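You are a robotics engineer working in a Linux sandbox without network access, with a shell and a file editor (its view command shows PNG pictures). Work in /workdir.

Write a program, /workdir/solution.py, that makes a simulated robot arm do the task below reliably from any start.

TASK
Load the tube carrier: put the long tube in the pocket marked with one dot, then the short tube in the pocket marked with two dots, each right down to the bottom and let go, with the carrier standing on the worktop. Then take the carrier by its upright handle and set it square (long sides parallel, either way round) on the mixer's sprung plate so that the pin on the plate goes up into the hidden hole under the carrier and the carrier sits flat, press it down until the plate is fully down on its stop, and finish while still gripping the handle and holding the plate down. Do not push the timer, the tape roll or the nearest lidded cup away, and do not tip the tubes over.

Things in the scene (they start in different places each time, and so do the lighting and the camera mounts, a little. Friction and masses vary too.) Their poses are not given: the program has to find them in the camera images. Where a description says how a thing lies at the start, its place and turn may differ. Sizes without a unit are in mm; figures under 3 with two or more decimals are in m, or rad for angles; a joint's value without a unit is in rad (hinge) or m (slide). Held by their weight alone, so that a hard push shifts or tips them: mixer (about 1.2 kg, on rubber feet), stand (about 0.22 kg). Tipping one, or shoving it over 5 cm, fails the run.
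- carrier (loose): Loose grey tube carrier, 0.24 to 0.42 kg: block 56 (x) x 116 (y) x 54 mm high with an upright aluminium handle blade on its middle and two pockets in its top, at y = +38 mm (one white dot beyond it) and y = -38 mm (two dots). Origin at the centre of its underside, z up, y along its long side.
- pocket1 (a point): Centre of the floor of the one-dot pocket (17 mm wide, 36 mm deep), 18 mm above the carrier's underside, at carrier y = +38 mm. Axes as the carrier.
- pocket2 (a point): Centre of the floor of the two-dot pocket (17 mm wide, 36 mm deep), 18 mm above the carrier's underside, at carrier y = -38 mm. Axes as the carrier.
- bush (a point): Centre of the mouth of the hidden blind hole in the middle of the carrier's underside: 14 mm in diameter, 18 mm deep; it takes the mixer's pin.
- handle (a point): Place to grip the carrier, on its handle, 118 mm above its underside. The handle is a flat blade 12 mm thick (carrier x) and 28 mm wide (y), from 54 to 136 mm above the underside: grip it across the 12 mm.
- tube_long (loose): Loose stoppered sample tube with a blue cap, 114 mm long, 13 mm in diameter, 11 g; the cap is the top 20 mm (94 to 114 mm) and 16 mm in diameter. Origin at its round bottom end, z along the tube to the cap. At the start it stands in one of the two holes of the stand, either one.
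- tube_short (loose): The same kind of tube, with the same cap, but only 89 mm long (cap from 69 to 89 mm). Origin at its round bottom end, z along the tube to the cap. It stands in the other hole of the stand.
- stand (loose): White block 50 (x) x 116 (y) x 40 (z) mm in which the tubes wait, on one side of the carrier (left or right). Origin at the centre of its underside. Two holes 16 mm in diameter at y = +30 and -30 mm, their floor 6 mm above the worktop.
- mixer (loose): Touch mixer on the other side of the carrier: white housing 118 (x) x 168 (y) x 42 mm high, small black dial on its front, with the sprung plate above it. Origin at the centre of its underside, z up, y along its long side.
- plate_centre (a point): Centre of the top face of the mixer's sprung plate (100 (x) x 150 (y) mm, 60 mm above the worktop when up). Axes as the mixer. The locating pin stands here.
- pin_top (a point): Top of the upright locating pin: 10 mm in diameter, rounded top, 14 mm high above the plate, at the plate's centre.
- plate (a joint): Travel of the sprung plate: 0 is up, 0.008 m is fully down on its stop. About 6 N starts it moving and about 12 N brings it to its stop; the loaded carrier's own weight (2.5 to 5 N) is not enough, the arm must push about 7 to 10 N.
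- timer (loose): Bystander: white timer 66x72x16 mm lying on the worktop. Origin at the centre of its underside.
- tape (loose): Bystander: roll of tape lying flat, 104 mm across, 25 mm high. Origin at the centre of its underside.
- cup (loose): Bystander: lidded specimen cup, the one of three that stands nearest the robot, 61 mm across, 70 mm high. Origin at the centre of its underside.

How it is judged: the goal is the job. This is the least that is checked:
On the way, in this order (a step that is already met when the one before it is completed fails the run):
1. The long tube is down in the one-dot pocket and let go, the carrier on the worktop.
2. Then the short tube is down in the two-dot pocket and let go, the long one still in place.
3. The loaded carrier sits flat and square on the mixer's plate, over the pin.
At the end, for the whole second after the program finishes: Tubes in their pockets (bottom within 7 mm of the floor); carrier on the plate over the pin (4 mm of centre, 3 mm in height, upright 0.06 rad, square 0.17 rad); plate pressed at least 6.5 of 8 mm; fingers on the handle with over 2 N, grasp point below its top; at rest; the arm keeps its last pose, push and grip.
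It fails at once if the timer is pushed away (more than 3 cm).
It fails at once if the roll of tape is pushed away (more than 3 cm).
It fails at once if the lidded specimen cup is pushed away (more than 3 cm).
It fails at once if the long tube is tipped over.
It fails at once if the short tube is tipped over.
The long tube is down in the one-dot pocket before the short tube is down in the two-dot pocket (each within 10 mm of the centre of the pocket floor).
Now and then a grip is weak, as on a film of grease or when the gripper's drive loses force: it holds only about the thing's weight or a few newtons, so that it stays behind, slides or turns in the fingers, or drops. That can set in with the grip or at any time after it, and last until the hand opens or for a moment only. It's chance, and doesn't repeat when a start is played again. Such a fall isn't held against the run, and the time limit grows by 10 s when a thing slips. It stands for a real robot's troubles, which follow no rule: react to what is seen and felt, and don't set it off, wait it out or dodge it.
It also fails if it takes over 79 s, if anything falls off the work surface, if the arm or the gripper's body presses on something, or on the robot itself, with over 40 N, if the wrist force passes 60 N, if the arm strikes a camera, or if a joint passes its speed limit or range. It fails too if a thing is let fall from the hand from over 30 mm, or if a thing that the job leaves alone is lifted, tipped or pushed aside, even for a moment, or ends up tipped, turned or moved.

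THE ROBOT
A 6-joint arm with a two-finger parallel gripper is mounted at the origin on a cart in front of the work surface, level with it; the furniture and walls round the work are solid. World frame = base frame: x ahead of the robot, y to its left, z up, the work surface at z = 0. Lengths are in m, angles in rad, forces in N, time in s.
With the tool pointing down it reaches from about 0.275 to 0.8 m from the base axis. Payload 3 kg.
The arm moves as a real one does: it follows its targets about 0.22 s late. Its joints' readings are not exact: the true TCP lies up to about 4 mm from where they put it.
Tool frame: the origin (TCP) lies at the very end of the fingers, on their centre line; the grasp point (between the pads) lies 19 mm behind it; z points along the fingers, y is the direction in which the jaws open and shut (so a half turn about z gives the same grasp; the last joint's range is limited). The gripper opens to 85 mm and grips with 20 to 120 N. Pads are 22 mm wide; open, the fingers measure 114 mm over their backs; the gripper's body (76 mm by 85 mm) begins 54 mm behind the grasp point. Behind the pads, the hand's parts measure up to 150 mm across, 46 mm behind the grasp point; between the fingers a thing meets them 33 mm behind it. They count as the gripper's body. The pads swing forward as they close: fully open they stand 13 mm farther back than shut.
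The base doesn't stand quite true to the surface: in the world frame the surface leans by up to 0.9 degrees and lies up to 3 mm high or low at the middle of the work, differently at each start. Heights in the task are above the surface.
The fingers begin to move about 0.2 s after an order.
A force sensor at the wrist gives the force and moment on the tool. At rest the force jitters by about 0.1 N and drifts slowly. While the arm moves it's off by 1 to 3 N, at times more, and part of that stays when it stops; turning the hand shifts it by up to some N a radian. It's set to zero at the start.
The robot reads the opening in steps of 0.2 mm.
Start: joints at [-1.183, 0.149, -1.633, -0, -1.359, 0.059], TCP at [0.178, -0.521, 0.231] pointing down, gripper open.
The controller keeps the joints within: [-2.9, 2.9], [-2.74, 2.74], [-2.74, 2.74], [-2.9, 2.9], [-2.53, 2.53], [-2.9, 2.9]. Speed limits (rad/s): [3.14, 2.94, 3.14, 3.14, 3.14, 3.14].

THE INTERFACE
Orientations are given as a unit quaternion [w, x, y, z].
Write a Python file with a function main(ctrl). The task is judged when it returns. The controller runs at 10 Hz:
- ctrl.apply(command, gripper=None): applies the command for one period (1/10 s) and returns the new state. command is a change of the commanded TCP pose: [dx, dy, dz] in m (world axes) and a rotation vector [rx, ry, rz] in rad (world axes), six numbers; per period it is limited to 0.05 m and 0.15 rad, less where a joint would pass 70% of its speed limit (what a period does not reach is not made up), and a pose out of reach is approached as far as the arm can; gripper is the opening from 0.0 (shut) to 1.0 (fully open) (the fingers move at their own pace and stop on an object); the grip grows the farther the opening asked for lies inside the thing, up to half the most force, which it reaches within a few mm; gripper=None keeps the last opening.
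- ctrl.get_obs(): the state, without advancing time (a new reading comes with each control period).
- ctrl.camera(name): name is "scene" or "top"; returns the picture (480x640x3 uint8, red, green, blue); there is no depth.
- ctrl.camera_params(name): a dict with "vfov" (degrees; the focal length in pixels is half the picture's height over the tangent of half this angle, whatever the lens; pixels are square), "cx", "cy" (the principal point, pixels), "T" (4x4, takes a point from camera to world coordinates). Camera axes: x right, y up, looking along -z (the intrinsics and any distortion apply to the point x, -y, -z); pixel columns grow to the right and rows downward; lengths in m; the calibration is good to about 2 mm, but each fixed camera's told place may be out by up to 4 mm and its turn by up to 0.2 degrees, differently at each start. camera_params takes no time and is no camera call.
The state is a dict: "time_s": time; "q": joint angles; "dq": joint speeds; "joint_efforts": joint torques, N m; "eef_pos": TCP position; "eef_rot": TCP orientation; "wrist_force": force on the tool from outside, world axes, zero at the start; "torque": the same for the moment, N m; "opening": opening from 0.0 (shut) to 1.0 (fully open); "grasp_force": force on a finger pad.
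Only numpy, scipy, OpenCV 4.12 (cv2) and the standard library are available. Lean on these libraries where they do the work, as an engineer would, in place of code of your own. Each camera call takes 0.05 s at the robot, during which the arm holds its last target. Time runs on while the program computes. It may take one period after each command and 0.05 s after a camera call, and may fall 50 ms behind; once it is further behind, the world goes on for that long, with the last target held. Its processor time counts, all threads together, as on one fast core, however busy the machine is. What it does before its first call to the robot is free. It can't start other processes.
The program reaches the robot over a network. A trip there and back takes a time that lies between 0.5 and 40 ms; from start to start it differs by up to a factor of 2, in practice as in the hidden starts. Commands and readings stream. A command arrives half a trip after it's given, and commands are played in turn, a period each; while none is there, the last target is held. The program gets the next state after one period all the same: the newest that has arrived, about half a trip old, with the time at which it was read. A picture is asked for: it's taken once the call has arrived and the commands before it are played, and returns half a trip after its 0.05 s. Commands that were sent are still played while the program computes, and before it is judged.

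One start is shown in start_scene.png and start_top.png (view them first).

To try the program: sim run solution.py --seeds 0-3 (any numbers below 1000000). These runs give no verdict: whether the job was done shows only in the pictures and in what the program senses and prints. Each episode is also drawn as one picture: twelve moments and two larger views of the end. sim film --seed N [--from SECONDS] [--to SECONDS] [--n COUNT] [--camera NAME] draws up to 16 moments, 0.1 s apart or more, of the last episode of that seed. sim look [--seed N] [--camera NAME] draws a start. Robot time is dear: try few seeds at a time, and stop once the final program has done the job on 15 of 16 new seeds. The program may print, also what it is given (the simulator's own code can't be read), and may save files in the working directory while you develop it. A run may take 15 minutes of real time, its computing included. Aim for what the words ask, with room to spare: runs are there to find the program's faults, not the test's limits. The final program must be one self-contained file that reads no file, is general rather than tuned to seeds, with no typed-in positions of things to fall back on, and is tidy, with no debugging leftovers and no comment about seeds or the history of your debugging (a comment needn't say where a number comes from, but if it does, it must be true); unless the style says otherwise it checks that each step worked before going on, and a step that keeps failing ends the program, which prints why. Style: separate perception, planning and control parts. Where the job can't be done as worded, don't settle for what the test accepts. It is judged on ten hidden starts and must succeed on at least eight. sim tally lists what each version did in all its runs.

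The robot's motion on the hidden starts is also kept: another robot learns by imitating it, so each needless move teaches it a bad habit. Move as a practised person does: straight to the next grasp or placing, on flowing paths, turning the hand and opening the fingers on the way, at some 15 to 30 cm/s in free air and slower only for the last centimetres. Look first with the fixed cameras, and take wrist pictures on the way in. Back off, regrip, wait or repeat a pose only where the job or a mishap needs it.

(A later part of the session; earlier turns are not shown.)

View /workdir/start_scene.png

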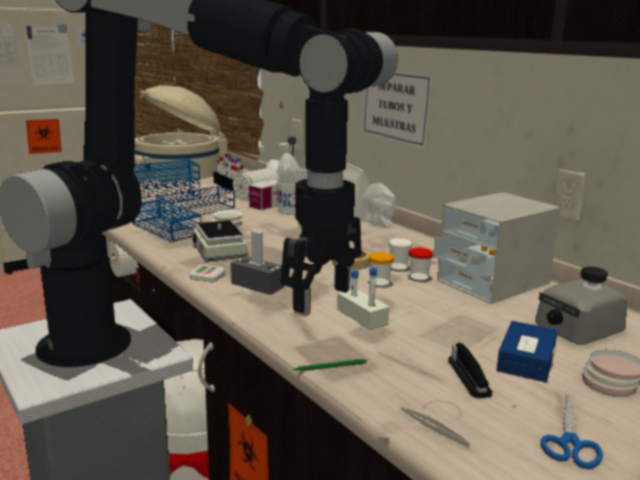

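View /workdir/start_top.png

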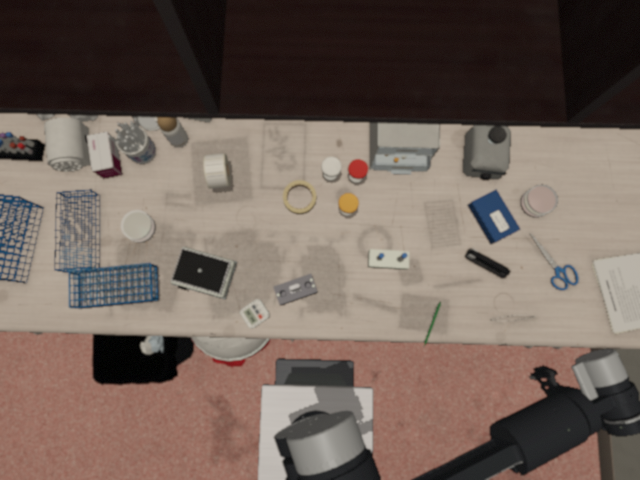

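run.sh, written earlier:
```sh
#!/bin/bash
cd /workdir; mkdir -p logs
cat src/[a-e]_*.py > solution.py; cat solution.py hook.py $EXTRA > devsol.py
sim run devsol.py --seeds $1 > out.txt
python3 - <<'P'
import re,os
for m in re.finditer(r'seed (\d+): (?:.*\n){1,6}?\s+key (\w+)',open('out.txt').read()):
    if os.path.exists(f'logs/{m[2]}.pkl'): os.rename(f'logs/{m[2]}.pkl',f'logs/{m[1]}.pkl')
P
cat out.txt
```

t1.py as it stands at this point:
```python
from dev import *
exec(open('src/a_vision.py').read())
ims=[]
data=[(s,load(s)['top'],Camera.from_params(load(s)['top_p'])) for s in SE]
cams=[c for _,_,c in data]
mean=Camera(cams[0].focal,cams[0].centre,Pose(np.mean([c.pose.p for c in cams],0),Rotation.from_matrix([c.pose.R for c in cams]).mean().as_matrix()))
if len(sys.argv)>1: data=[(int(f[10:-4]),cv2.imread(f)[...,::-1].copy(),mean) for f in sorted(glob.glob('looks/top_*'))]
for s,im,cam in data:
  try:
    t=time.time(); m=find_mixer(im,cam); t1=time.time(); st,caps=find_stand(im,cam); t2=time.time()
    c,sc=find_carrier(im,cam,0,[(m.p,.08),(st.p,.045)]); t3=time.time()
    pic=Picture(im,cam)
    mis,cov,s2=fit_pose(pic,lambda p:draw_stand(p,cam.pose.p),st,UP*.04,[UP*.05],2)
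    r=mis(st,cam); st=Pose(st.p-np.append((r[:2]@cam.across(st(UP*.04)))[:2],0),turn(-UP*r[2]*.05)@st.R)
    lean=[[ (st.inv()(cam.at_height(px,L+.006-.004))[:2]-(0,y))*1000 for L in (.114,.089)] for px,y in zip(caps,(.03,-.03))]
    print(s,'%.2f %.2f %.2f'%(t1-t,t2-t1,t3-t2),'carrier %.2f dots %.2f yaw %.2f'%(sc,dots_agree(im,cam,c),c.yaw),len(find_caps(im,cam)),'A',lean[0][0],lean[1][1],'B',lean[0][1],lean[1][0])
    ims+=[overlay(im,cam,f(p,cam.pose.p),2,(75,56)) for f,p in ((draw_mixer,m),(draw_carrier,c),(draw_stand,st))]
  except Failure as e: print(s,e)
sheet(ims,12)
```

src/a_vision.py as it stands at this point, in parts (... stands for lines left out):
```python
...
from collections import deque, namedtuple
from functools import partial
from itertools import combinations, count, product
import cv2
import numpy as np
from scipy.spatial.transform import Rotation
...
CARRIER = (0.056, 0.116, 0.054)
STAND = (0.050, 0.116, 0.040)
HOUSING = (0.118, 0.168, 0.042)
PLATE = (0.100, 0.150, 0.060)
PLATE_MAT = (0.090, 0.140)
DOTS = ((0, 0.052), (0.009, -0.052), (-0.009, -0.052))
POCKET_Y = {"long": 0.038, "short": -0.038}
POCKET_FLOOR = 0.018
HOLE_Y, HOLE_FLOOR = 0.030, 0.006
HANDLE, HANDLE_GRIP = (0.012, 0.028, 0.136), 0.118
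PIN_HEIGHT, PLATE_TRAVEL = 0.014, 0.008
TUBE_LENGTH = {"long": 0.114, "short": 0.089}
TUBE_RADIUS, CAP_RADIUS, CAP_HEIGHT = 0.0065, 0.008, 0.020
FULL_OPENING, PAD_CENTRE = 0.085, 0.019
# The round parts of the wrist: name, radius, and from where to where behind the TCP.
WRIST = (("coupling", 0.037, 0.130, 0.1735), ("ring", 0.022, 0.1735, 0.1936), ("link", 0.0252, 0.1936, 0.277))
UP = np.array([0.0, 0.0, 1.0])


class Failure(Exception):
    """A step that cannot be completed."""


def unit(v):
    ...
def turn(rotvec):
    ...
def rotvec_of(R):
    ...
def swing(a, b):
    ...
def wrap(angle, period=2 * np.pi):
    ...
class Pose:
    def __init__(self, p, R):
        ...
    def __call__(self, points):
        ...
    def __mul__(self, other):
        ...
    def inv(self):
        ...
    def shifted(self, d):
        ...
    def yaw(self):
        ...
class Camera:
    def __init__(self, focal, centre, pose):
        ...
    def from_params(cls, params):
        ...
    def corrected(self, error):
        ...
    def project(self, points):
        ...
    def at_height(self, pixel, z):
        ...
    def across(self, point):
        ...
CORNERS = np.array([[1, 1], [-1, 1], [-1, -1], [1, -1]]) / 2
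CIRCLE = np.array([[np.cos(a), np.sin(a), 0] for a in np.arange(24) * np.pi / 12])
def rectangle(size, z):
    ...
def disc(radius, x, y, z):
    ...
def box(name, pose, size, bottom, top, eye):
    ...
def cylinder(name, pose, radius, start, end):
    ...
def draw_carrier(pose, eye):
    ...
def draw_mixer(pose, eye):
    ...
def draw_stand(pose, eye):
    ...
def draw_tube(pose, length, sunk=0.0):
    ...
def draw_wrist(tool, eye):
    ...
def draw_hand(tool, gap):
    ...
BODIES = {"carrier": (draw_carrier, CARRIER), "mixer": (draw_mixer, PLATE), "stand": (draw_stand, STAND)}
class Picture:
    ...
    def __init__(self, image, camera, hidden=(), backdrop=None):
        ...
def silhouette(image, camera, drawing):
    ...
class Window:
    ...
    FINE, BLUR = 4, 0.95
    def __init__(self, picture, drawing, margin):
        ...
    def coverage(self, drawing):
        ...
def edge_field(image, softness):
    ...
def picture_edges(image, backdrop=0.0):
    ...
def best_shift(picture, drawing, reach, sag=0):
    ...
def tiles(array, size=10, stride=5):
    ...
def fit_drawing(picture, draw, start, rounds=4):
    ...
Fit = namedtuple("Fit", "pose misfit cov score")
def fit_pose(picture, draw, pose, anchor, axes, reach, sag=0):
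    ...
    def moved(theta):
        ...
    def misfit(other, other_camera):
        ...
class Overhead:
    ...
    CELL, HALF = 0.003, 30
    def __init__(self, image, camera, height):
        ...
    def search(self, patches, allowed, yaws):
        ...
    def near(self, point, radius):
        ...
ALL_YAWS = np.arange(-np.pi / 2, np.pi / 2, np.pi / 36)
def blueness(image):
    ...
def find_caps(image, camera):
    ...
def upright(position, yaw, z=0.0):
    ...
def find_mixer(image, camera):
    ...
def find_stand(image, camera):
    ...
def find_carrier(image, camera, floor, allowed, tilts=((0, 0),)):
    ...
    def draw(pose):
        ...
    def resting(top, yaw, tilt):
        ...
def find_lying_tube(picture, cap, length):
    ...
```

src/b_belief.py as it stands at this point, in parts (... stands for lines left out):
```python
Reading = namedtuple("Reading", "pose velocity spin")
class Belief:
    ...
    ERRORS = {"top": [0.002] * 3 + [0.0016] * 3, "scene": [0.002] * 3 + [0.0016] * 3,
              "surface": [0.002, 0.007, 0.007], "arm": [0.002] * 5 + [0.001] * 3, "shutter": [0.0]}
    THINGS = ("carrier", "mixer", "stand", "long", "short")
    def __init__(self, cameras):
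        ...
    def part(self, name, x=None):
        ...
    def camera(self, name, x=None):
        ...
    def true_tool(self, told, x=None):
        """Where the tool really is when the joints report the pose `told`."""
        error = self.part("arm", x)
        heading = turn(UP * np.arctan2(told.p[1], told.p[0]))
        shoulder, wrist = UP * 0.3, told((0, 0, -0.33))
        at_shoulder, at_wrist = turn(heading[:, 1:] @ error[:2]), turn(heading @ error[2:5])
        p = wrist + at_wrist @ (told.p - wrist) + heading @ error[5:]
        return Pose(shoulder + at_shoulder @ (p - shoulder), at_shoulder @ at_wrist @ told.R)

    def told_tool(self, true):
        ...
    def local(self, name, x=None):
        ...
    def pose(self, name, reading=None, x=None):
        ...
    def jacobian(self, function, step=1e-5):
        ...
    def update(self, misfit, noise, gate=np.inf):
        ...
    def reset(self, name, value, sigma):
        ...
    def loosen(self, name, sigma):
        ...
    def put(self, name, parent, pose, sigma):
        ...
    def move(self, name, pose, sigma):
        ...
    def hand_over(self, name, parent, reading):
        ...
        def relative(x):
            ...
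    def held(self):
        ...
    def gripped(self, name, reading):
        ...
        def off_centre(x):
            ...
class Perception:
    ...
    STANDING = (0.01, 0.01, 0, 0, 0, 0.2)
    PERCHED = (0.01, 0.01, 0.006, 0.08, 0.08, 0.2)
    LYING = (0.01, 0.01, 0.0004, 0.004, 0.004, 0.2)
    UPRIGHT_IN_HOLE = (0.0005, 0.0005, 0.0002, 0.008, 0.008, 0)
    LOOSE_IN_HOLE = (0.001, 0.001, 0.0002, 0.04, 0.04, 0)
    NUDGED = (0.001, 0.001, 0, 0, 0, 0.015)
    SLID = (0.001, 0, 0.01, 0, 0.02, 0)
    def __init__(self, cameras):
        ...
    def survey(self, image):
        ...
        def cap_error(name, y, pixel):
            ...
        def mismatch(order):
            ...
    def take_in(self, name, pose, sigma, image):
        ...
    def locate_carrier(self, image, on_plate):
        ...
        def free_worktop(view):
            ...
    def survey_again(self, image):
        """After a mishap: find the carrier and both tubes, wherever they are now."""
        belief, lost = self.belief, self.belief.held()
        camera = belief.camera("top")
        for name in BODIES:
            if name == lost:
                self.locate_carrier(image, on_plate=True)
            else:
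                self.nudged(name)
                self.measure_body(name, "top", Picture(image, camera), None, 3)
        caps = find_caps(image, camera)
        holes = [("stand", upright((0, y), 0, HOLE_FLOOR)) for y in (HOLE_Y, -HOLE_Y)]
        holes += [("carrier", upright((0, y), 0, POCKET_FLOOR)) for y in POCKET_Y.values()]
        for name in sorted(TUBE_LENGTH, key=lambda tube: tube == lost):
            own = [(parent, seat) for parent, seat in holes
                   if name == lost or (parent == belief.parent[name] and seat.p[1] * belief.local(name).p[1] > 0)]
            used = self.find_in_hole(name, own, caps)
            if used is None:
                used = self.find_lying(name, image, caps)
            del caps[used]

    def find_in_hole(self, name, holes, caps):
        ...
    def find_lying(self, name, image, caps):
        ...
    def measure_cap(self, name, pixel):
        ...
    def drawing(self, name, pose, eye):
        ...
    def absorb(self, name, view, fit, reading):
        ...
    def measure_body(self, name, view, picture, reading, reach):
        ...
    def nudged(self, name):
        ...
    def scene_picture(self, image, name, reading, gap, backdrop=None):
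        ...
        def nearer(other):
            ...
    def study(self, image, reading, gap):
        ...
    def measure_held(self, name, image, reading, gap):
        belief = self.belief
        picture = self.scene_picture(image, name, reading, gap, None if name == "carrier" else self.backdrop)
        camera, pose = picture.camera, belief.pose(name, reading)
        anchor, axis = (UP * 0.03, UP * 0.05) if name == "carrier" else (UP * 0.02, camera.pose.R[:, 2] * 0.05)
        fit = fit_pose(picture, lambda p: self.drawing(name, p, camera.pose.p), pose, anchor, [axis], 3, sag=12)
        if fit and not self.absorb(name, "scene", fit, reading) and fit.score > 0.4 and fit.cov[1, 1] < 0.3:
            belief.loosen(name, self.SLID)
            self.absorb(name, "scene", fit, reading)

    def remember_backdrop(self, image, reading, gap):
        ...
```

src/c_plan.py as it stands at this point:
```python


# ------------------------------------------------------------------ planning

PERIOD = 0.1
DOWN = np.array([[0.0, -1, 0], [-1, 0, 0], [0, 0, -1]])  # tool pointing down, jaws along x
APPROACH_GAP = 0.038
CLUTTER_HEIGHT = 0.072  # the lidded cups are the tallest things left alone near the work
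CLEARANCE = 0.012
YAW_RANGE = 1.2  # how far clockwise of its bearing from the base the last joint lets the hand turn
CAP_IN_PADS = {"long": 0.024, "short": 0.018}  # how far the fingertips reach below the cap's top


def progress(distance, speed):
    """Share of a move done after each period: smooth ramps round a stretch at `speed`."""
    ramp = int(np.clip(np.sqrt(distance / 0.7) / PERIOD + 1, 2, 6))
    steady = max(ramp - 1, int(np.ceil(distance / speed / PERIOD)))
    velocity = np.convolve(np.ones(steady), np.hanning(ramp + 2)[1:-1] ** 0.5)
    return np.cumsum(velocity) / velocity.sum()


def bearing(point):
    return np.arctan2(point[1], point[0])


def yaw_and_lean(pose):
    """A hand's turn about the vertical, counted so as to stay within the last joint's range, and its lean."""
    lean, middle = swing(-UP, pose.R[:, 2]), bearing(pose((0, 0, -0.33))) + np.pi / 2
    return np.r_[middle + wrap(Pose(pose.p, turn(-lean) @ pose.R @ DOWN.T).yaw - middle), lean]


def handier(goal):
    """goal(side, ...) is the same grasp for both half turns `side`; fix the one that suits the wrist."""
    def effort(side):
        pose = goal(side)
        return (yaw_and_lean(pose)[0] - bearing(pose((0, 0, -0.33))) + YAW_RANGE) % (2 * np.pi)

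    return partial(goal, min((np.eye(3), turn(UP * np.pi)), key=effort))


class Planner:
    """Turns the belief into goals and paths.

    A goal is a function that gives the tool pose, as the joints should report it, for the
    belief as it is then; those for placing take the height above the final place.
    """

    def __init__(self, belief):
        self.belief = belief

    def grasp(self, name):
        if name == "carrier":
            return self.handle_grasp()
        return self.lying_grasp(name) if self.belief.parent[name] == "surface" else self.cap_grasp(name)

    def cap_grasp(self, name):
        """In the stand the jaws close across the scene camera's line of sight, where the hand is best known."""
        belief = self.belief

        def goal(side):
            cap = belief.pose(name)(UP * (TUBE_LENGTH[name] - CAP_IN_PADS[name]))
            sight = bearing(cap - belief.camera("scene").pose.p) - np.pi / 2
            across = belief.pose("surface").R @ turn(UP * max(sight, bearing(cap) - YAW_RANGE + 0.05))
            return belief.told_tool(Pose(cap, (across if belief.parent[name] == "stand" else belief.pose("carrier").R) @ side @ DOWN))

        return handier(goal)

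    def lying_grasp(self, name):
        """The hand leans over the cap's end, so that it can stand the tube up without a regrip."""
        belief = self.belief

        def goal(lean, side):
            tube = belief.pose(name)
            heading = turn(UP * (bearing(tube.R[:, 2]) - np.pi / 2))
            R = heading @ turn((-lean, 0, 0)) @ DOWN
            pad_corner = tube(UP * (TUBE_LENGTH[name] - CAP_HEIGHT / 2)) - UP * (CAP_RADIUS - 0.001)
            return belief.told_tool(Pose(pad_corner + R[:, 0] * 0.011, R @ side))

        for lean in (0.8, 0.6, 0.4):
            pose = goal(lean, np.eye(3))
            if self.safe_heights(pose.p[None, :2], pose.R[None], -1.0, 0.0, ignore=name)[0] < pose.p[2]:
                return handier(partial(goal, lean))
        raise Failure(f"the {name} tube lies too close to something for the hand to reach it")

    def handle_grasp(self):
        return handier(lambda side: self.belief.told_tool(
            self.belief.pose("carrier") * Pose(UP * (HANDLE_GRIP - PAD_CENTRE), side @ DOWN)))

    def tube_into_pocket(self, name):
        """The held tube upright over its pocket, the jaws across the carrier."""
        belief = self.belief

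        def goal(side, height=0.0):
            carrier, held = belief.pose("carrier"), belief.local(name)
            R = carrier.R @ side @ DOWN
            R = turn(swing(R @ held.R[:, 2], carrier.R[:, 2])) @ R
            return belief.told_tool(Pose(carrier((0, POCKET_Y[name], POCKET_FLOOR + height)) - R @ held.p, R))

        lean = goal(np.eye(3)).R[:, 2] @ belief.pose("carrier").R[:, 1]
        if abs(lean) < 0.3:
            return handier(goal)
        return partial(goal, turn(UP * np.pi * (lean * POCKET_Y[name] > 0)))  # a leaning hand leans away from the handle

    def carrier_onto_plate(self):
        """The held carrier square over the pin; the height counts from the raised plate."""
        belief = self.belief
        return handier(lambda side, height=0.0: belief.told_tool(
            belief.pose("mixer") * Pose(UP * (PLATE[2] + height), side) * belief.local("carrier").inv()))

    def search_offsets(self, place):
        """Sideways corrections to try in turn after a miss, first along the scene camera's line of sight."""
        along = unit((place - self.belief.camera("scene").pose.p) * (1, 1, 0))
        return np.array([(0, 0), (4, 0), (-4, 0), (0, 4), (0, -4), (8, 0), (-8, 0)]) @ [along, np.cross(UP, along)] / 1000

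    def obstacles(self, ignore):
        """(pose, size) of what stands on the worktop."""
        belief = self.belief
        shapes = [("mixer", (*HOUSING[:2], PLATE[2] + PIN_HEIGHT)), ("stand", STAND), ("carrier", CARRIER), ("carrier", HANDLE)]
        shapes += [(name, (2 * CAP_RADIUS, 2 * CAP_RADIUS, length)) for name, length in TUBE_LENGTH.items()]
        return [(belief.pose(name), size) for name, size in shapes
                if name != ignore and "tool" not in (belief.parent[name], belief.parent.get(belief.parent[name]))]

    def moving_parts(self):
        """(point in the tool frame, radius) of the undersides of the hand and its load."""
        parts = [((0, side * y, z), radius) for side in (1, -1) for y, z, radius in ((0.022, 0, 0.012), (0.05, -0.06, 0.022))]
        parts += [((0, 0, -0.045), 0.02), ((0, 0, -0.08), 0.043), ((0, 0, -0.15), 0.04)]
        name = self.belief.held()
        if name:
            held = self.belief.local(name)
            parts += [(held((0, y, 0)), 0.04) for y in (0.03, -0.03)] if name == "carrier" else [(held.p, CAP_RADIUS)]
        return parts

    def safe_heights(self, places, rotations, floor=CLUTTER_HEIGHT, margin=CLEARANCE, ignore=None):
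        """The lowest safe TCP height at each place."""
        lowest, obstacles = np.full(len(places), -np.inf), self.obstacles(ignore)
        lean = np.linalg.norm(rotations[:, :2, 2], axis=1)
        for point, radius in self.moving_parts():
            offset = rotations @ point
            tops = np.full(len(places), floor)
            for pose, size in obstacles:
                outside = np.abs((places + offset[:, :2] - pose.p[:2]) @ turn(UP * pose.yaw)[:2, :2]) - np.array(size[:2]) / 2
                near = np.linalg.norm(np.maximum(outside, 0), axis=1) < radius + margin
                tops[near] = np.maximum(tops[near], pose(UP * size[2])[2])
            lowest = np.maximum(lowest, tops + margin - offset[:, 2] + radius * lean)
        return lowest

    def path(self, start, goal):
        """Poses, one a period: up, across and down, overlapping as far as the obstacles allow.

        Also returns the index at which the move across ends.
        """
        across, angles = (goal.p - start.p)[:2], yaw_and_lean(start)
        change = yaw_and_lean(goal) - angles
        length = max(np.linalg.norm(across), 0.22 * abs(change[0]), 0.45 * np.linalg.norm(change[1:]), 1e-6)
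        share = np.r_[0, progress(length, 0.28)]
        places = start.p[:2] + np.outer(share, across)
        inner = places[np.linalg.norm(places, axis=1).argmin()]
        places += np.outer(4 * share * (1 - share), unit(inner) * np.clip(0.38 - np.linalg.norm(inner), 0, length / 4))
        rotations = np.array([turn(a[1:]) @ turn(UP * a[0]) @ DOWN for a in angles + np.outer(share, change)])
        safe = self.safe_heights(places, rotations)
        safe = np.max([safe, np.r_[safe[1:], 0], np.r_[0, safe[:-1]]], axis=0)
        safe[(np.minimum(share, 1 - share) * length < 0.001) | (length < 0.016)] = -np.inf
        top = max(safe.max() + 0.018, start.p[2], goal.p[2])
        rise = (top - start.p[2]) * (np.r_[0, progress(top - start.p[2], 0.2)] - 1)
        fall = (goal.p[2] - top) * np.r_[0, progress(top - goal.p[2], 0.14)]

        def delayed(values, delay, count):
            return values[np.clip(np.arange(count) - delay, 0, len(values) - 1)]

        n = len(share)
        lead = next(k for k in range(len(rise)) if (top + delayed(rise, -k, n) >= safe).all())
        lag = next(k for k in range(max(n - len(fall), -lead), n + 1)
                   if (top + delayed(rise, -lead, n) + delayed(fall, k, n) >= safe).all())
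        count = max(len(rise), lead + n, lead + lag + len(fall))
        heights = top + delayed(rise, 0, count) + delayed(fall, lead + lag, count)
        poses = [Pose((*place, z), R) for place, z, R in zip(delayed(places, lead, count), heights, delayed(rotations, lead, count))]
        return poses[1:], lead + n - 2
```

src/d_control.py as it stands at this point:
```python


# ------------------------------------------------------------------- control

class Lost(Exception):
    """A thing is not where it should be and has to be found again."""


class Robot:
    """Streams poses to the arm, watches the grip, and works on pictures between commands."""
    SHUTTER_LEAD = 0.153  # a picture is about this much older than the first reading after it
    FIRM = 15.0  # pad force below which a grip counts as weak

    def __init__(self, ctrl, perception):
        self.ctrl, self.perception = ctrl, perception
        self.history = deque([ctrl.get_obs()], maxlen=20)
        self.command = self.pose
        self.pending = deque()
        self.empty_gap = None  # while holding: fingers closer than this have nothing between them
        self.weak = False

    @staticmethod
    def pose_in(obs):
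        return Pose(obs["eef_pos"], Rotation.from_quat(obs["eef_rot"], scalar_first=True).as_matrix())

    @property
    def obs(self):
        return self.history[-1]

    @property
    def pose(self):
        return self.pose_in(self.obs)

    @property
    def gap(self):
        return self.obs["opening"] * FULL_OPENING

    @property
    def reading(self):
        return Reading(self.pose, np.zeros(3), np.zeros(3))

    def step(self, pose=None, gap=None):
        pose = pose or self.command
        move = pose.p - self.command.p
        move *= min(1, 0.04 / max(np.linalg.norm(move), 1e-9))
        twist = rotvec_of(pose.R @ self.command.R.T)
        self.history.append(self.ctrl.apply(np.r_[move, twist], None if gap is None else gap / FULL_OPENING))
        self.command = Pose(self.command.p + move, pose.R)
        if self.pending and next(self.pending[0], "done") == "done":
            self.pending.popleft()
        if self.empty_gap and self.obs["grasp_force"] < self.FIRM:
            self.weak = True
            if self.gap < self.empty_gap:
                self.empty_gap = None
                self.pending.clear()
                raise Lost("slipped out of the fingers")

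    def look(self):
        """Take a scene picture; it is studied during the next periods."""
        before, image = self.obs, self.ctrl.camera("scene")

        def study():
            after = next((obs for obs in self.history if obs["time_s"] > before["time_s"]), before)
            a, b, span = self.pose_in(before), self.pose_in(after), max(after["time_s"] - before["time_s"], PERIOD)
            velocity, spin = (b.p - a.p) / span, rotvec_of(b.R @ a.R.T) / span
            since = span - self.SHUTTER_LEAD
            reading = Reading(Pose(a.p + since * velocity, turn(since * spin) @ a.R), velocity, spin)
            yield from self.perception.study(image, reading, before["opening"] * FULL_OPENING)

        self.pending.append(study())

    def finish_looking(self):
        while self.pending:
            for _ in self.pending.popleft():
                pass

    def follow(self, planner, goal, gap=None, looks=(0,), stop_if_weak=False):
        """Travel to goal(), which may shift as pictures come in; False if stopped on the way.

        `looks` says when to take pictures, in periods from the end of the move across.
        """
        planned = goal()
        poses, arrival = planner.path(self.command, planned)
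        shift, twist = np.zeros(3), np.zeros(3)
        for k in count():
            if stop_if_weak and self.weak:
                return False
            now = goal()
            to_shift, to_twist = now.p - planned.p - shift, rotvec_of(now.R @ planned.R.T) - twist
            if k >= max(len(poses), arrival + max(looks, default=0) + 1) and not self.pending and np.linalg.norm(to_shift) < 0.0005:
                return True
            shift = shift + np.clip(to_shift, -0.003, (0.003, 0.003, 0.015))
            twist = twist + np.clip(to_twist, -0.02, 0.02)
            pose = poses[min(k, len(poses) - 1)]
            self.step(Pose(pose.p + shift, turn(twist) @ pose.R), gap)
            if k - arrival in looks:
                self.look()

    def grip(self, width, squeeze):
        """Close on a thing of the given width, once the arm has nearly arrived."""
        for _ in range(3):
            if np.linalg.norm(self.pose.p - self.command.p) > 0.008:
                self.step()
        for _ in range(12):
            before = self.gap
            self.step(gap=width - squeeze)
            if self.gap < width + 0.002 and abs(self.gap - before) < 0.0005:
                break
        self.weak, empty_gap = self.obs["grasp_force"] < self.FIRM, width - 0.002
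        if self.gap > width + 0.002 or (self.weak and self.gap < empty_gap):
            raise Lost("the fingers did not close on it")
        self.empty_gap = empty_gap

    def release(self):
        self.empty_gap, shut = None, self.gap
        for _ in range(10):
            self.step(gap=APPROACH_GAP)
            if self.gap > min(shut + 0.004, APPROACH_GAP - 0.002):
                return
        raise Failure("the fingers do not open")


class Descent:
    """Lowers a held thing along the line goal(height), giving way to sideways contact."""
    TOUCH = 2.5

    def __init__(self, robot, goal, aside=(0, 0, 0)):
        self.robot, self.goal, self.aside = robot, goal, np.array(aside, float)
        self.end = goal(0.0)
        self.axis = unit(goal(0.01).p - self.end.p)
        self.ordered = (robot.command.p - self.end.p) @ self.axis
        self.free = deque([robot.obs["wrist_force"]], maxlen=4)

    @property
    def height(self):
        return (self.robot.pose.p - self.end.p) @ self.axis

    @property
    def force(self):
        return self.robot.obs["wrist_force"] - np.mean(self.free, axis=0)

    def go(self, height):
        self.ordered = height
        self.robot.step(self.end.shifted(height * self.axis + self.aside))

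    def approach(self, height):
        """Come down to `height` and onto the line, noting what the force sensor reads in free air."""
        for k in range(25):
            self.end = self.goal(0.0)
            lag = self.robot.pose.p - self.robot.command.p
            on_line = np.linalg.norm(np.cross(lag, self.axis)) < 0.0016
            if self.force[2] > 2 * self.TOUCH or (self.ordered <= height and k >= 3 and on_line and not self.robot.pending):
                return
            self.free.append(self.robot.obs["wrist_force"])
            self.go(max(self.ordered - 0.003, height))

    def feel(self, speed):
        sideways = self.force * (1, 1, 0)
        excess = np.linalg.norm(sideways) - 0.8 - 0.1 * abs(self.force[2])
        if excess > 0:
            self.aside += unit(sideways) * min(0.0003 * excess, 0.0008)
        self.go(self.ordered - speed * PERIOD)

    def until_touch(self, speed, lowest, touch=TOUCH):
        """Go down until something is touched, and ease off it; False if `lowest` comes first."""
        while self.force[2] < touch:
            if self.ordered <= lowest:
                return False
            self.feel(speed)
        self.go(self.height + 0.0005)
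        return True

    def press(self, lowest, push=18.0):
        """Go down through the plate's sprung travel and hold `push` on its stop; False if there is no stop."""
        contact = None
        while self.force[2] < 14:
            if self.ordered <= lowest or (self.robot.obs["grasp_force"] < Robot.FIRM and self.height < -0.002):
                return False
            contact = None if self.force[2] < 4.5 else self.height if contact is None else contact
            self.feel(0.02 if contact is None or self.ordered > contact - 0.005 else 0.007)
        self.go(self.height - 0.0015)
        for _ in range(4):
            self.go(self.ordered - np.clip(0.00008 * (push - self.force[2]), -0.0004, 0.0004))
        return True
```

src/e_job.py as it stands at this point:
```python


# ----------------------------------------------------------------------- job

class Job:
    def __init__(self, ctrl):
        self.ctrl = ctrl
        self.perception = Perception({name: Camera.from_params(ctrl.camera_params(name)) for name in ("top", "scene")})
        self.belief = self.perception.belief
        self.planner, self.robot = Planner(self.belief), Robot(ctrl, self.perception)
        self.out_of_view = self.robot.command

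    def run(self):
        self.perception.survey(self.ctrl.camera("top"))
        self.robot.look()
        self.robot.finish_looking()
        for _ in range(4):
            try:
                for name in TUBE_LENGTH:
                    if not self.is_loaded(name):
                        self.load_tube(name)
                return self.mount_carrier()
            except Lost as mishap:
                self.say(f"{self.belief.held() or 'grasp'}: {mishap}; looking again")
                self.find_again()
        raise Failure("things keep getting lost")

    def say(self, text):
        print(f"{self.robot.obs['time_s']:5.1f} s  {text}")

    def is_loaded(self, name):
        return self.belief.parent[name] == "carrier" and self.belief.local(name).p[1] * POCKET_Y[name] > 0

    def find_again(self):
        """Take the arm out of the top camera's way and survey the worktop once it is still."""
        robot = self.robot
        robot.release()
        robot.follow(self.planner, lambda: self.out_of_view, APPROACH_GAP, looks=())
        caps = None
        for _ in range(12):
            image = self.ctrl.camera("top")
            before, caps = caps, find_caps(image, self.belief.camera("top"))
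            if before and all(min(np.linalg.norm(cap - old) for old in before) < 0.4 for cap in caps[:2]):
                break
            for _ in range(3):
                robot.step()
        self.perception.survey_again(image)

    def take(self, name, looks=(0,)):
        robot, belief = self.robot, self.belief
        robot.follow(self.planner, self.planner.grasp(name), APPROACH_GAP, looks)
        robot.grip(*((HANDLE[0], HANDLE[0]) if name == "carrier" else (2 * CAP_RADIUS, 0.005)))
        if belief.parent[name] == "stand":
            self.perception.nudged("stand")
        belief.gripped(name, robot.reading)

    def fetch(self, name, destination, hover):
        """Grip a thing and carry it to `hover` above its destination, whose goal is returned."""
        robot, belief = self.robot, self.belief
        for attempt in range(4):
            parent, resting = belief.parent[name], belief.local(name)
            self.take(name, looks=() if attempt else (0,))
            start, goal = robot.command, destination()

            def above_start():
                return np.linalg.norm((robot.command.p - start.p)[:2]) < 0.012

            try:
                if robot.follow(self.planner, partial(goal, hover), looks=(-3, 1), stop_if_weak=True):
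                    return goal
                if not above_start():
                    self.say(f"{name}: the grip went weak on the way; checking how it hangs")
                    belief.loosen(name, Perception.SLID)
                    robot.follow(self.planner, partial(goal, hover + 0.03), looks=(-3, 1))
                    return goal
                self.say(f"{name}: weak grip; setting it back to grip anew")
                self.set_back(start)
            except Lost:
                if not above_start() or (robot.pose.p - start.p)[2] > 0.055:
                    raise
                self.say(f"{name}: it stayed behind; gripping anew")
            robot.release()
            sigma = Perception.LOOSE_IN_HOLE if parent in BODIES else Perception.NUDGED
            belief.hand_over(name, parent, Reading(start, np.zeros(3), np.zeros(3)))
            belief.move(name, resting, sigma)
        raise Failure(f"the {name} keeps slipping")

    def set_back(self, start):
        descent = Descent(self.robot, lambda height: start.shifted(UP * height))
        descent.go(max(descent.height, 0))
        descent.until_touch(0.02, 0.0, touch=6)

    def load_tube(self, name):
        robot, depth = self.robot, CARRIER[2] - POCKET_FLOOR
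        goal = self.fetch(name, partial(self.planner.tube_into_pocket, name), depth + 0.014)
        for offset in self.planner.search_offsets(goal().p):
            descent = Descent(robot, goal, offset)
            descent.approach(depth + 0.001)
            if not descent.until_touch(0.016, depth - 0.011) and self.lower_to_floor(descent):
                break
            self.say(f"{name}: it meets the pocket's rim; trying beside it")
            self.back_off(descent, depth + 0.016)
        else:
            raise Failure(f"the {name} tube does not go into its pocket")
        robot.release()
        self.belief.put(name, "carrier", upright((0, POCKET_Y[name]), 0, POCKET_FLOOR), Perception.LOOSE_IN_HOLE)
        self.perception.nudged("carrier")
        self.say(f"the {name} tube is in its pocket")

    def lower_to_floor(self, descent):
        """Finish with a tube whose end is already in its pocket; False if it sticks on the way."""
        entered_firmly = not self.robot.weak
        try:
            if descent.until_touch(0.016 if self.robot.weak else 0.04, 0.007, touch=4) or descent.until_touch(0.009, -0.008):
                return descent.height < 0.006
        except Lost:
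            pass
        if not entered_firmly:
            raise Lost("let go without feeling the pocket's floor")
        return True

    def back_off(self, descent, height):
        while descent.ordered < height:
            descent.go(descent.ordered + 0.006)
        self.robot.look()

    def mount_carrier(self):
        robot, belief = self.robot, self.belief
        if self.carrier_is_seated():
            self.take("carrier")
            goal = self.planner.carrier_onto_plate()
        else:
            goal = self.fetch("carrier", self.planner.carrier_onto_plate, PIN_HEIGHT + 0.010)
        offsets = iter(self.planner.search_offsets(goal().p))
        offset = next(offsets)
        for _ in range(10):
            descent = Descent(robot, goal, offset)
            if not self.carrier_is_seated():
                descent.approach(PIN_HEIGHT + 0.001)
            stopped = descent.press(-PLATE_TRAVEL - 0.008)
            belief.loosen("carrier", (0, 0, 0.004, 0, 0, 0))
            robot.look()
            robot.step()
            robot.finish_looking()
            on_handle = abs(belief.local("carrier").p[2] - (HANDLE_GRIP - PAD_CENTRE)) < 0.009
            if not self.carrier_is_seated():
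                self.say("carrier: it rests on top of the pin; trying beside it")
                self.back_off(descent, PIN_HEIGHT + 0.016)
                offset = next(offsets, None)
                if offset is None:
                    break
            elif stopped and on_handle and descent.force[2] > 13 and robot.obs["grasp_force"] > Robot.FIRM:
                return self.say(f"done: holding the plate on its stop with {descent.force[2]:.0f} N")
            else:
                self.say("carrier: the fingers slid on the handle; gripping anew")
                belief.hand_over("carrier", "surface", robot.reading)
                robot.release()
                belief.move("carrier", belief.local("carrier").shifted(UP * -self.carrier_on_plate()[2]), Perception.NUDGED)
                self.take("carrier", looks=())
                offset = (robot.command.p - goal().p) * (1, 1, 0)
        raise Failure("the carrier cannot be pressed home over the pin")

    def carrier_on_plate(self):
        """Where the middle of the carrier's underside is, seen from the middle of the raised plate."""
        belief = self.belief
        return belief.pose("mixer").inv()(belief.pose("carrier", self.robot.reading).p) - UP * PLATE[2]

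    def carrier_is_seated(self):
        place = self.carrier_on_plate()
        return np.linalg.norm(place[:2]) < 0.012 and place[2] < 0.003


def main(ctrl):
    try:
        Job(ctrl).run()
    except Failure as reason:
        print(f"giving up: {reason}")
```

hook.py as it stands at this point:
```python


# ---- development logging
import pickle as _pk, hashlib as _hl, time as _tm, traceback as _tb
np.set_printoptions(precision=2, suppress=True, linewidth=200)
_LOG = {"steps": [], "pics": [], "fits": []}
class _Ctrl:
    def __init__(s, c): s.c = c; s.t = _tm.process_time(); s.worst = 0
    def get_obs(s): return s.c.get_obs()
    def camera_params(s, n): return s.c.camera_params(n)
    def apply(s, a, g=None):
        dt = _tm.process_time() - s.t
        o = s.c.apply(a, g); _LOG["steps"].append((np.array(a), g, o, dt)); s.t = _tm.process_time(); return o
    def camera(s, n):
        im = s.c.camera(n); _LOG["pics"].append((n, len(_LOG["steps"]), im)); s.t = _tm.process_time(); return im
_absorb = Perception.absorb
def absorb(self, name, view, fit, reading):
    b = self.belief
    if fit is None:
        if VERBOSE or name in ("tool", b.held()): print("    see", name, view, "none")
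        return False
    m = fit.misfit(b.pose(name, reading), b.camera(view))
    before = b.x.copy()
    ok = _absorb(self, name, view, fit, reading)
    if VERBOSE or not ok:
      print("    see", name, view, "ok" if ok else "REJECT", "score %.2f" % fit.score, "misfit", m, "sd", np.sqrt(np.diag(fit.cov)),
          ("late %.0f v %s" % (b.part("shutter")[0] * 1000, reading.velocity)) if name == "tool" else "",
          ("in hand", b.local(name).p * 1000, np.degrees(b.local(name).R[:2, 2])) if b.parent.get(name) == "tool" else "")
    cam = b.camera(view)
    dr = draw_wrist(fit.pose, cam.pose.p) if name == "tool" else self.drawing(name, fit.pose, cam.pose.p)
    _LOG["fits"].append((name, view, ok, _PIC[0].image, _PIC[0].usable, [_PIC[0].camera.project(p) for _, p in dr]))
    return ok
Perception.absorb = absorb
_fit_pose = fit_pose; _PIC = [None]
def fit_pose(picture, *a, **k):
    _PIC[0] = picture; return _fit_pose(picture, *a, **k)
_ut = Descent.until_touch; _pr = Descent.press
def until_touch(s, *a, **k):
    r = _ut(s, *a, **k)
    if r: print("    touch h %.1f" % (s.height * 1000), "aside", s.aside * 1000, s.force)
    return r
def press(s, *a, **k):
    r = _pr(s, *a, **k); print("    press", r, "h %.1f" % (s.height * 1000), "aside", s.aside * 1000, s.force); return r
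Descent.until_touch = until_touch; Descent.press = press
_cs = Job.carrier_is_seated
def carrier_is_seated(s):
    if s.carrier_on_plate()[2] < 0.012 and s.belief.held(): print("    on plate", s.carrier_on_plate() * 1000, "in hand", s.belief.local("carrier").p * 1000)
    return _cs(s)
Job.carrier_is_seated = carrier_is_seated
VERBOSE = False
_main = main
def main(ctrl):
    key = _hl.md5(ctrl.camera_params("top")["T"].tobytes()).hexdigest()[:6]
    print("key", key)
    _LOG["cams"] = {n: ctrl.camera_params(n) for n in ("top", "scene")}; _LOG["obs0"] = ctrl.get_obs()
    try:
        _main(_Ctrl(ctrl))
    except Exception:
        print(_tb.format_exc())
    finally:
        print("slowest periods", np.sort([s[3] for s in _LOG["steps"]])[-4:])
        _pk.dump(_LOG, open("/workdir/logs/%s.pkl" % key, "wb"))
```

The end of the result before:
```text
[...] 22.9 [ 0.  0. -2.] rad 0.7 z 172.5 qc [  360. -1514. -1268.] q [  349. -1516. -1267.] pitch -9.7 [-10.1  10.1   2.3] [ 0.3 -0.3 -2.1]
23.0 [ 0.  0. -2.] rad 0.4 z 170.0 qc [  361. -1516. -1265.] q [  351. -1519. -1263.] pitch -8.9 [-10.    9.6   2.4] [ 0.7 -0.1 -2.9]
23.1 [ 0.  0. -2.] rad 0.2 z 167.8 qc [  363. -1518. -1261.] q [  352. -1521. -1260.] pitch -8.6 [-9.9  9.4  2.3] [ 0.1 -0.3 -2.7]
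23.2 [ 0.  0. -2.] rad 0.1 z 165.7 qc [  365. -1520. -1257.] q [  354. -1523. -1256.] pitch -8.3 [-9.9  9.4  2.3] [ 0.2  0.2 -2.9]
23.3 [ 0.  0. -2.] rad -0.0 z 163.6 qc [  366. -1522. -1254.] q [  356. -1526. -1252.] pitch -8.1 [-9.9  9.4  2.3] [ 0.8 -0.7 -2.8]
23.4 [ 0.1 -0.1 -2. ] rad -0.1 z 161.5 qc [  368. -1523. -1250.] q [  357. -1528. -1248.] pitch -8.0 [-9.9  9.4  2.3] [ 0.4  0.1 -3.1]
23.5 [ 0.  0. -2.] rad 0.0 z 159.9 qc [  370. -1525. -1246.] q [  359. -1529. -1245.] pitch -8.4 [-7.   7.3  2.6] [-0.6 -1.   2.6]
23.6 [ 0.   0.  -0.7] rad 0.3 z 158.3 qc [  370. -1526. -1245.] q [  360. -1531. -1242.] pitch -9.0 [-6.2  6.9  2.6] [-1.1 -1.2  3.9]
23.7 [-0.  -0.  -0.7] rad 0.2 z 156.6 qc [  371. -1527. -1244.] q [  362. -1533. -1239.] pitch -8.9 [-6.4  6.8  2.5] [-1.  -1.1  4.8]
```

```bash
cd /workdir; cat > ed.py <<'E'
class F:
    def __init__(s,p): s.p='/workdir/src/'+p; s.s=open(s.p).read()
    def __enter__(s): return s
    def __exit__(s,t,*a):
        if t is None: open(s.p,'w').write(s.s)
    def rep(s,a,b):
        assert a in s.s,a
        s.s=s.s.replace(a,b)
    def cut(s,a,b,new):
        i=s.s.index(a); j=s.s.index(b,i) if b else len(s.s); s.s=s.s[:i]+new+s.s[j:]
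E
python3 - <<'E'
from ed import F
with F('a_vision.py') as f:
    f.rep('UP = np.array','WRIST_JOINT = (0, 0, -0.316)\nUP = np.array')
with F('b_belief.py') as f:
    f.rep('told((0, 0, -0.33))','told(WRIST_JOINT)')
    f.rep('''            if name == lost:
                self.locate_carrier(image, on_plate=True)
            else:
                self.nudged(name)
                self.measure_body(name, "top", Picture(image, camera), None, 3)
''','''            self.nudged(name)
            in_place = name != lost and self.measure_body(name, "top", Picture(image, camera), None, 3)
            if name == "carrier" and not in_place:
                self.locate_carrier(image, on_plate=True)
''')
    f.rep('''        anchor, axis = (UP * 0.03, UP * 0.05) if name == "carrier" else (UP * 0.02, camera.pose.R[:, 2] * 0.05)
''','''        axis, reach = (UP, 8) if name == "carrier" else (camera.pose.R[:, 2], 3)
''')
    f.rep('pose, anchor, [axis], 3, sag=12)','pose, UP * 0.025, [axis * 0.05], reach, sag=10)')
with F('c_plan.py') as f:
    f.rep('pose((0, 0, -0.33))','pose(WRIST_JOINT)')
    f.cut('    def grasp(','    def cap_grasp','''    def grasp(self, name):
        """The goal for gripping a thing, and the thing's width there."""
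        if name == "carrier":
            return self.handle_grasp(), HANDLE[0]
        if self.belief.parent[name] == "surface":
            return self.lying_grasp(name)
        return self.cap_grasp(name), 2 * CAP_RADIUS

''')
    f.cut('        def goal(lean, side)','    def handle_grasp','''        def goal(along, radius, lean, side):
            tube = belief.pose(name)
            R = turn(UP * (bearing(tube.R[:, 2]) - np.pi / 2)) @ turn((-lean, 0, 0)) @ DOWN
            pad_corner = tube(UP * along) - UP * (radius - 0.0005)
            return belief.told_tool(Pose(pad_corner + R[:, 0] * PAD_WIDTH / 2, R @ side))

        length = TUBE_LENGTH[name]
        places = [(length - CAP_HEIGHT / 2, CAP_RADIUS)] + [(along, TUBE_RADIUS) for along in np.arange(length - 0.034, 0.053, -0.013)]
        for lean, (along, radius) in product((0.8, 0.6, 0.45, 0.3), places):
            pose = goal(along, radius, lean, np.eye(3))
            if self.safe_heights(pose.p[None, :2], pose.R[None], -1.0, 0.002, ignore=name)[0] < pose.p[2]:
                return handier(partial(goal, along, radius, lean)), 2 * radius
        raise Failure(f"the {name} tube lies too close to something for the hand to reach it")

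''')
    f.cut('    def search_offsets','    def obstacles','''    def search_offsets(self, place, spacing):
        """Sideways corrections to try in turn, first along the scene camera's line of sight."""
        along = unit((place - self.belief.camera("scene").pose.p) * (1, 1, 0))
        pattern = [(0, 0), (1, 0), (-1, 0), *product((0.5, -0.5), (0.87, -0.87)), (1.9, 0), (-1.9, 0)]
        return spacing * np.array(pattern) @ [along, np.cross(UP, along)]

''')
    f.rep('for y, z, radius in ((0.022, 0, 0.012), (0.05, -0.06, 0.022))]','\n                 for y, z, radius in ((0.022, 0, 0.012), (0.043, -0.05, 0.016), (0.058, -0.09, 0.018))]')
    f.rep('in (1, -1) \n','in (1, -1)\n')
    f.rep('''        return poses[1:], lead + n - 2''','''        if top - start.p[2] > 0.02:
            poses[:len(rise)] = [steadied(pose, pose.p[2] - start.p[2], top - start.p[2]) for pose in poses[:len(rise)]]
        return poses[1:], lead + n - 2''')
    f.rep('class Planner:','''def steadied(pose, lifted, lift):
    """Keeps the start of a lift straight: the wrist joint overcomes its friction before the
    shoulder and elbow do, and would swing the fingers inward, so it is held back a little."""
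    fade = min(lift, 0.075)
    angle = 0.014 * np.interp(lifted, [0, 0.006, 0.53 * fade, fade], [0, 1, 1, 0])
    pivot = pose(WRIST_JOINT)
    R = turn(unit(np.cross(pivot, UP)) * angle)
    return Pose(pivot + R @ (pose.p - pivot), R @ pose.R)


class Planner:''')
    f.s=f.s.replace('count = max(len(rise)','total = max(len(rise)').replace(', count)',', total)').replace('delay, total):','delay, size):').replace('np.arange(count)','np.arange(size)')
with F('a_vision.py') as f:
    f.rep('FULL_OPENING, PAD_CENTRE = 0.085, 0.019','FULL_OPENING, PAD_WIDTH, PAD_CENTRE = 0.085, 0.022, 0.019')
with F('d_control.py') as f:
    f.rep('FIRM = 15.0','FIRM = 30.0')
    f.rep('''        self.weak = False

''','''        self.weak = False
        self.unloaded = self.obs["wrist_force"]  # what the wrist felt just before the last grip

''')
    f.rep('''        twist = rotvec_of(pose.R @ self.command.R.T)
''','''        twist = rotvec_of(pose.R @ self.command.R.T)
        twist *= min(1, 0.14 / max(np.linalg.norm(twist), 1e-9))
''')
    f.rep('Pose(self.command.p + move, pose.R)','Pose(self.command.p + move, turn(twist) @ self.command.R)')
    f.rep('''            if self.gap < self.empty_gap:''','''            if self.gap < self.empty_gap and self.obs["grasp_force"] < 5:''')
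    f.rep('stop_if_weak=False','stop=lambda pose: False')
    f.rep('''False if stopped on the way.
''','''False if stop(next pose) ends it early.
''')
    f.rep('''            if stop_if_weak and self.weak:
                return False
''','')
    f.rep('''            self.step(Pose(pose.p + shift, turn(twist) @ pose.R), gap)
''','''            pose = Pose(pose.p + shift, turn(twist) @ pose.R)
            if stop(pose):
                return False
            self.step(pose, gap)
''')
    f.rep('def grip(self, width, squeeze):','def grip(self, width):')
    f.rep('''        for _ in range(12):
            before = self.gap
            self.step(gap=width - squeeze)''','''        self.unloaded = self.obs["wrist_force"]
        for _ in range(12):
            before = self.gap
            self.step(gap=width - 0.006)''')
    f.rep('aside=(0, 0, 0)):','aside=(0, 0, 0), free=None):')
    f.rep('deque([robot.obs["wrist_force"]], maxlen=4)','deque([robot.obs["wrist_force"] if free is None else free], maxlen=4)')
    f.rep('def press(self, lowest, push=18.0):','def press(self, lowest):')
    f.rep('and hold `push` on its stop','and lean on its stop')
    f.cut('        for _ in range(4):\n            self.go(self.ordered - np.clip','        return True','''        for k in range(10):
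            short = self.force[2] < 16
            if k >= 2 and not short:
                break
            self.go(self.ordered - 0.0002 * short)
''')
with F('e_job.py') as f:
    f.cut('        robot.follow(self.planner, self.planner.grasp(name)','        if belief.parent[name] == "stand"','''        goal, width = self.planner.grasp(name)
        if name in TUBE_LENGTH and belief.parent[name] == "surface":
            robot.follow(self.planner, lambda: goal().shifted(UP * 0.012), APPROACH_GAP, looks)
            descent = Descent(robot, lambda height: goal().shifted(UP * height))
            descent.approach(0.005)
            descent.until_touch(0.012, 0.0)
        else:
            robot.follow(self.planner, goal, APPROACH_GAP, looks)
        robot.grip(width)
''')
    f.rep('''            try:
                if robot.follow(self.planner, partial(goal, hover), looks=(-3, 1), stop_if_weak=True):''','''            def unsafe(pose):
                """With a weak grip, neither leave the start nor come down on the destination."""
                return robot.weak and (above_start() or pose.p[2] < robot.command.p[2] - 0.003)

            try:
                if robot.follow(self.planner, partial(goal, hover), looks=(-3, 1), stop=unsafe):''')
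    f.rep('search_offsets(goal().p):','search_offsets(goal().p, 0.0031):')
    f.rep('search_offsets(goal().p))','search_offsets(goal().p, 0.005))')
    f.rep('''            descent = Descent(robot, goal, offset)
            if not self.carrier_is_seated():
''','''            descent = Descent(robot, goal, offset, robot.unloaded)
            if not self.carrier_is_seated():
''')
    f.rep('belief.loosen("carrier", (0, 0, 0.004, 0, 0, 0))','belief.loosen("carrier", (0, 0, 0.004 if stopped else 0.012, 0, 0, 0))')
    f.rep('''            descent = Descent(robot, goal, offset)
            descent.approach(depth''','''            descent = Descent(robot, goal, offset, robot.unloaded)
            descent.approach(depth''')
    f.rep('''lambda height: start.shifted(UP * height))
''','''lambda height: start.shifted(UP * height), free=self.robot.unloaded)
''')
    f.rep('''            descent.go(descent.ordered + 0.006)
''','''            descent.go(descent.ordered + 0.006)
        for _ in range(2):
            self.robot.step()
''')
s=open('/workdir/hook.py').read()
s=s.replace('VERBOSE = False','''_run = Job.run; _sv = Perception.survey; _S0 = []
def survey(s, im):
    _sv(s, im); _S0[:] = [{n: s.belief.local(n) for n in BODIES}]
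Perception.survey = survey
def run(s):
    try: _run(s)
    finally:
        print("    moved", {n: (np.round((s.belief.local(n).p - _S0[0][n].p)[:2] * 1000, 1).tolist(), round(float(np.degrees(s.belief.local(n).yaw - _S0[0][n].yaw)), 1)) for n in ("stand", "mixer")})
Job.run = run
VERBOSE = False''')
open('/workdir/hook.py','w').write(s)
E
cat > inject.json <<'E'
{"4":{"drop":{"long":{"at":12,"for":3}}},
 "14":{"drop":{"short":{"at":9,"for":3}}},
 "20":{"drop":{"carrier":{"at":18,"for":3}}}}
E
EXTRA=inject.py ./run.sh 4,14,20; sim tally | tail -2
```

```text
seed 4: ran (30.35 s, 0.28 s of it while the program computed)
  peaks : {'wrist_N': 20.49, 'joint_speed': 0.33}
        INJECT open long 6.1333 [0.57 0.2  0.19]
      6.6 s  long: the grip went weak on the way; checking how it hangs
      6.8 s  long: slipped out of the fingers; looking again
        touch h 0.8 aside [0. 0. 0.] [-1.9   1.1  20.46]
     21.8 s  the short tube is in its pocket
        press True h -8.6 aside [-0. -0.  0.] [-2.53 -1.34 19.76]
        on plate [ 0.84 -0.73 -8.68] in hand [-0.19  0.02 99.83]
     29.1 s  done: holding the plate on its stop with 20 N
        moved {'stand': ([1.1, -1.6], -0.2), 'mixer': ([2.3, -1.5], 0.0)}
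    slowest periods [0.04 0.04 0.04 0.06]
seed 14: ran (38.28 s, 0.39 s of it while the program computed)
  peaks : {'wrist_N': 14.16, 'joint_speed': 0.42}
        touch h -0.4 aside [0. 0. 0.] [-1.39  0.43 14.57]
      9.6 s  the long tube is in its pocket
        INJECT open short 13.5 [ 0.6  -0.37  0.16]
     14.1 s  short: slipped out of the fingers; looking again
        touch h -0.3 aside [-0.05 -0.03  0.  ] [-2.25  0.42 13.06]
     28.1 s  the short tube is in its pocket
        press True h -7.9 aside [-0.28 -0.    0.  ] [-4.01 -1.33 16.29]
        on plate [ 0.48 -0.22 -7.91] in hand [ 0.51 -0.03 99.95]
     37.0 s  done: holding the plate on its stop with 16 N
        moved {'stand': ([0.0, -4.1], 0.1), 'mixer': ([0.7, -4.2], 0.1)}
    slowest periods [0.04 0.04 0.04 0.12]
seed 20: ran (66.44 s, 2.59 s of it while the program computed)
  peaks : {'wrist_N': 14.43, 'joint_speed': 0.69}
        touch h 0.3 aside [0. 0. 0.] [-1.15  0.9  13.31]
      9.1 s  the long tube is in its pocket
        see short scene REJECT score 0.77 misfit [ 3.97  7.88 -1.05] sd [0.22 0.19 0.31]  ('in hand', array([-0.4 , -0.02, 72.25]), array([ 0.08, -0.  ]))
        see short scene REJECT score 0.77 misfit [ 3.97  7.88 -1.05] sd [0.22 0.19 0.31]  ('in hand', array([-0.4 , -0.02, 72.25]), array([ 0.08, -0.  ]))
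        touch h -0.6 aside [0. 0. 0.] [-1.21  0.62 14.73]
     16.9 s  the short tube is in its pocket
        INJECT open carrier 20.55 [0.54 0.08 0.21]
     20.9 s  carrier: the grip went weak on the way; checking how it hangs
     21.2 s  carrier: slipped out of the fingers; looking again
     34.8 s  grasp: the fingers did not close on it; looking again
     47.5 s  grasp: the fingers did not close on it; looking again
        touch h 28.3 aside [0. 0. 0.] [-1.31 -0.91  2.93]
     60.4 s  grasp: the fingers did not close on it; looking again
        moved {'stand': ([1.0, 4.4], -0.3), 'mixer': ([1.7, 3.2], -0.2)}
    giving up: things keep getting lost
    slowest periods [0.04 0.37 0.38 0.85]
seed 4 drawn, picture: /workdir/pics/film_37_4.png
seed 14 drawn, picture: /workdir/pics/film_37_14.png
seed 20 drawn, picture: /workdir/pics/film_37_20.png
3 run
version 8, devsol.py: 3 runs, on seeds 4,14,20; peak wrist force 20 N, highest fall 69 mm, largest shift of a thing to be left alone 2 mm
The program as it stands hasn't run.
```

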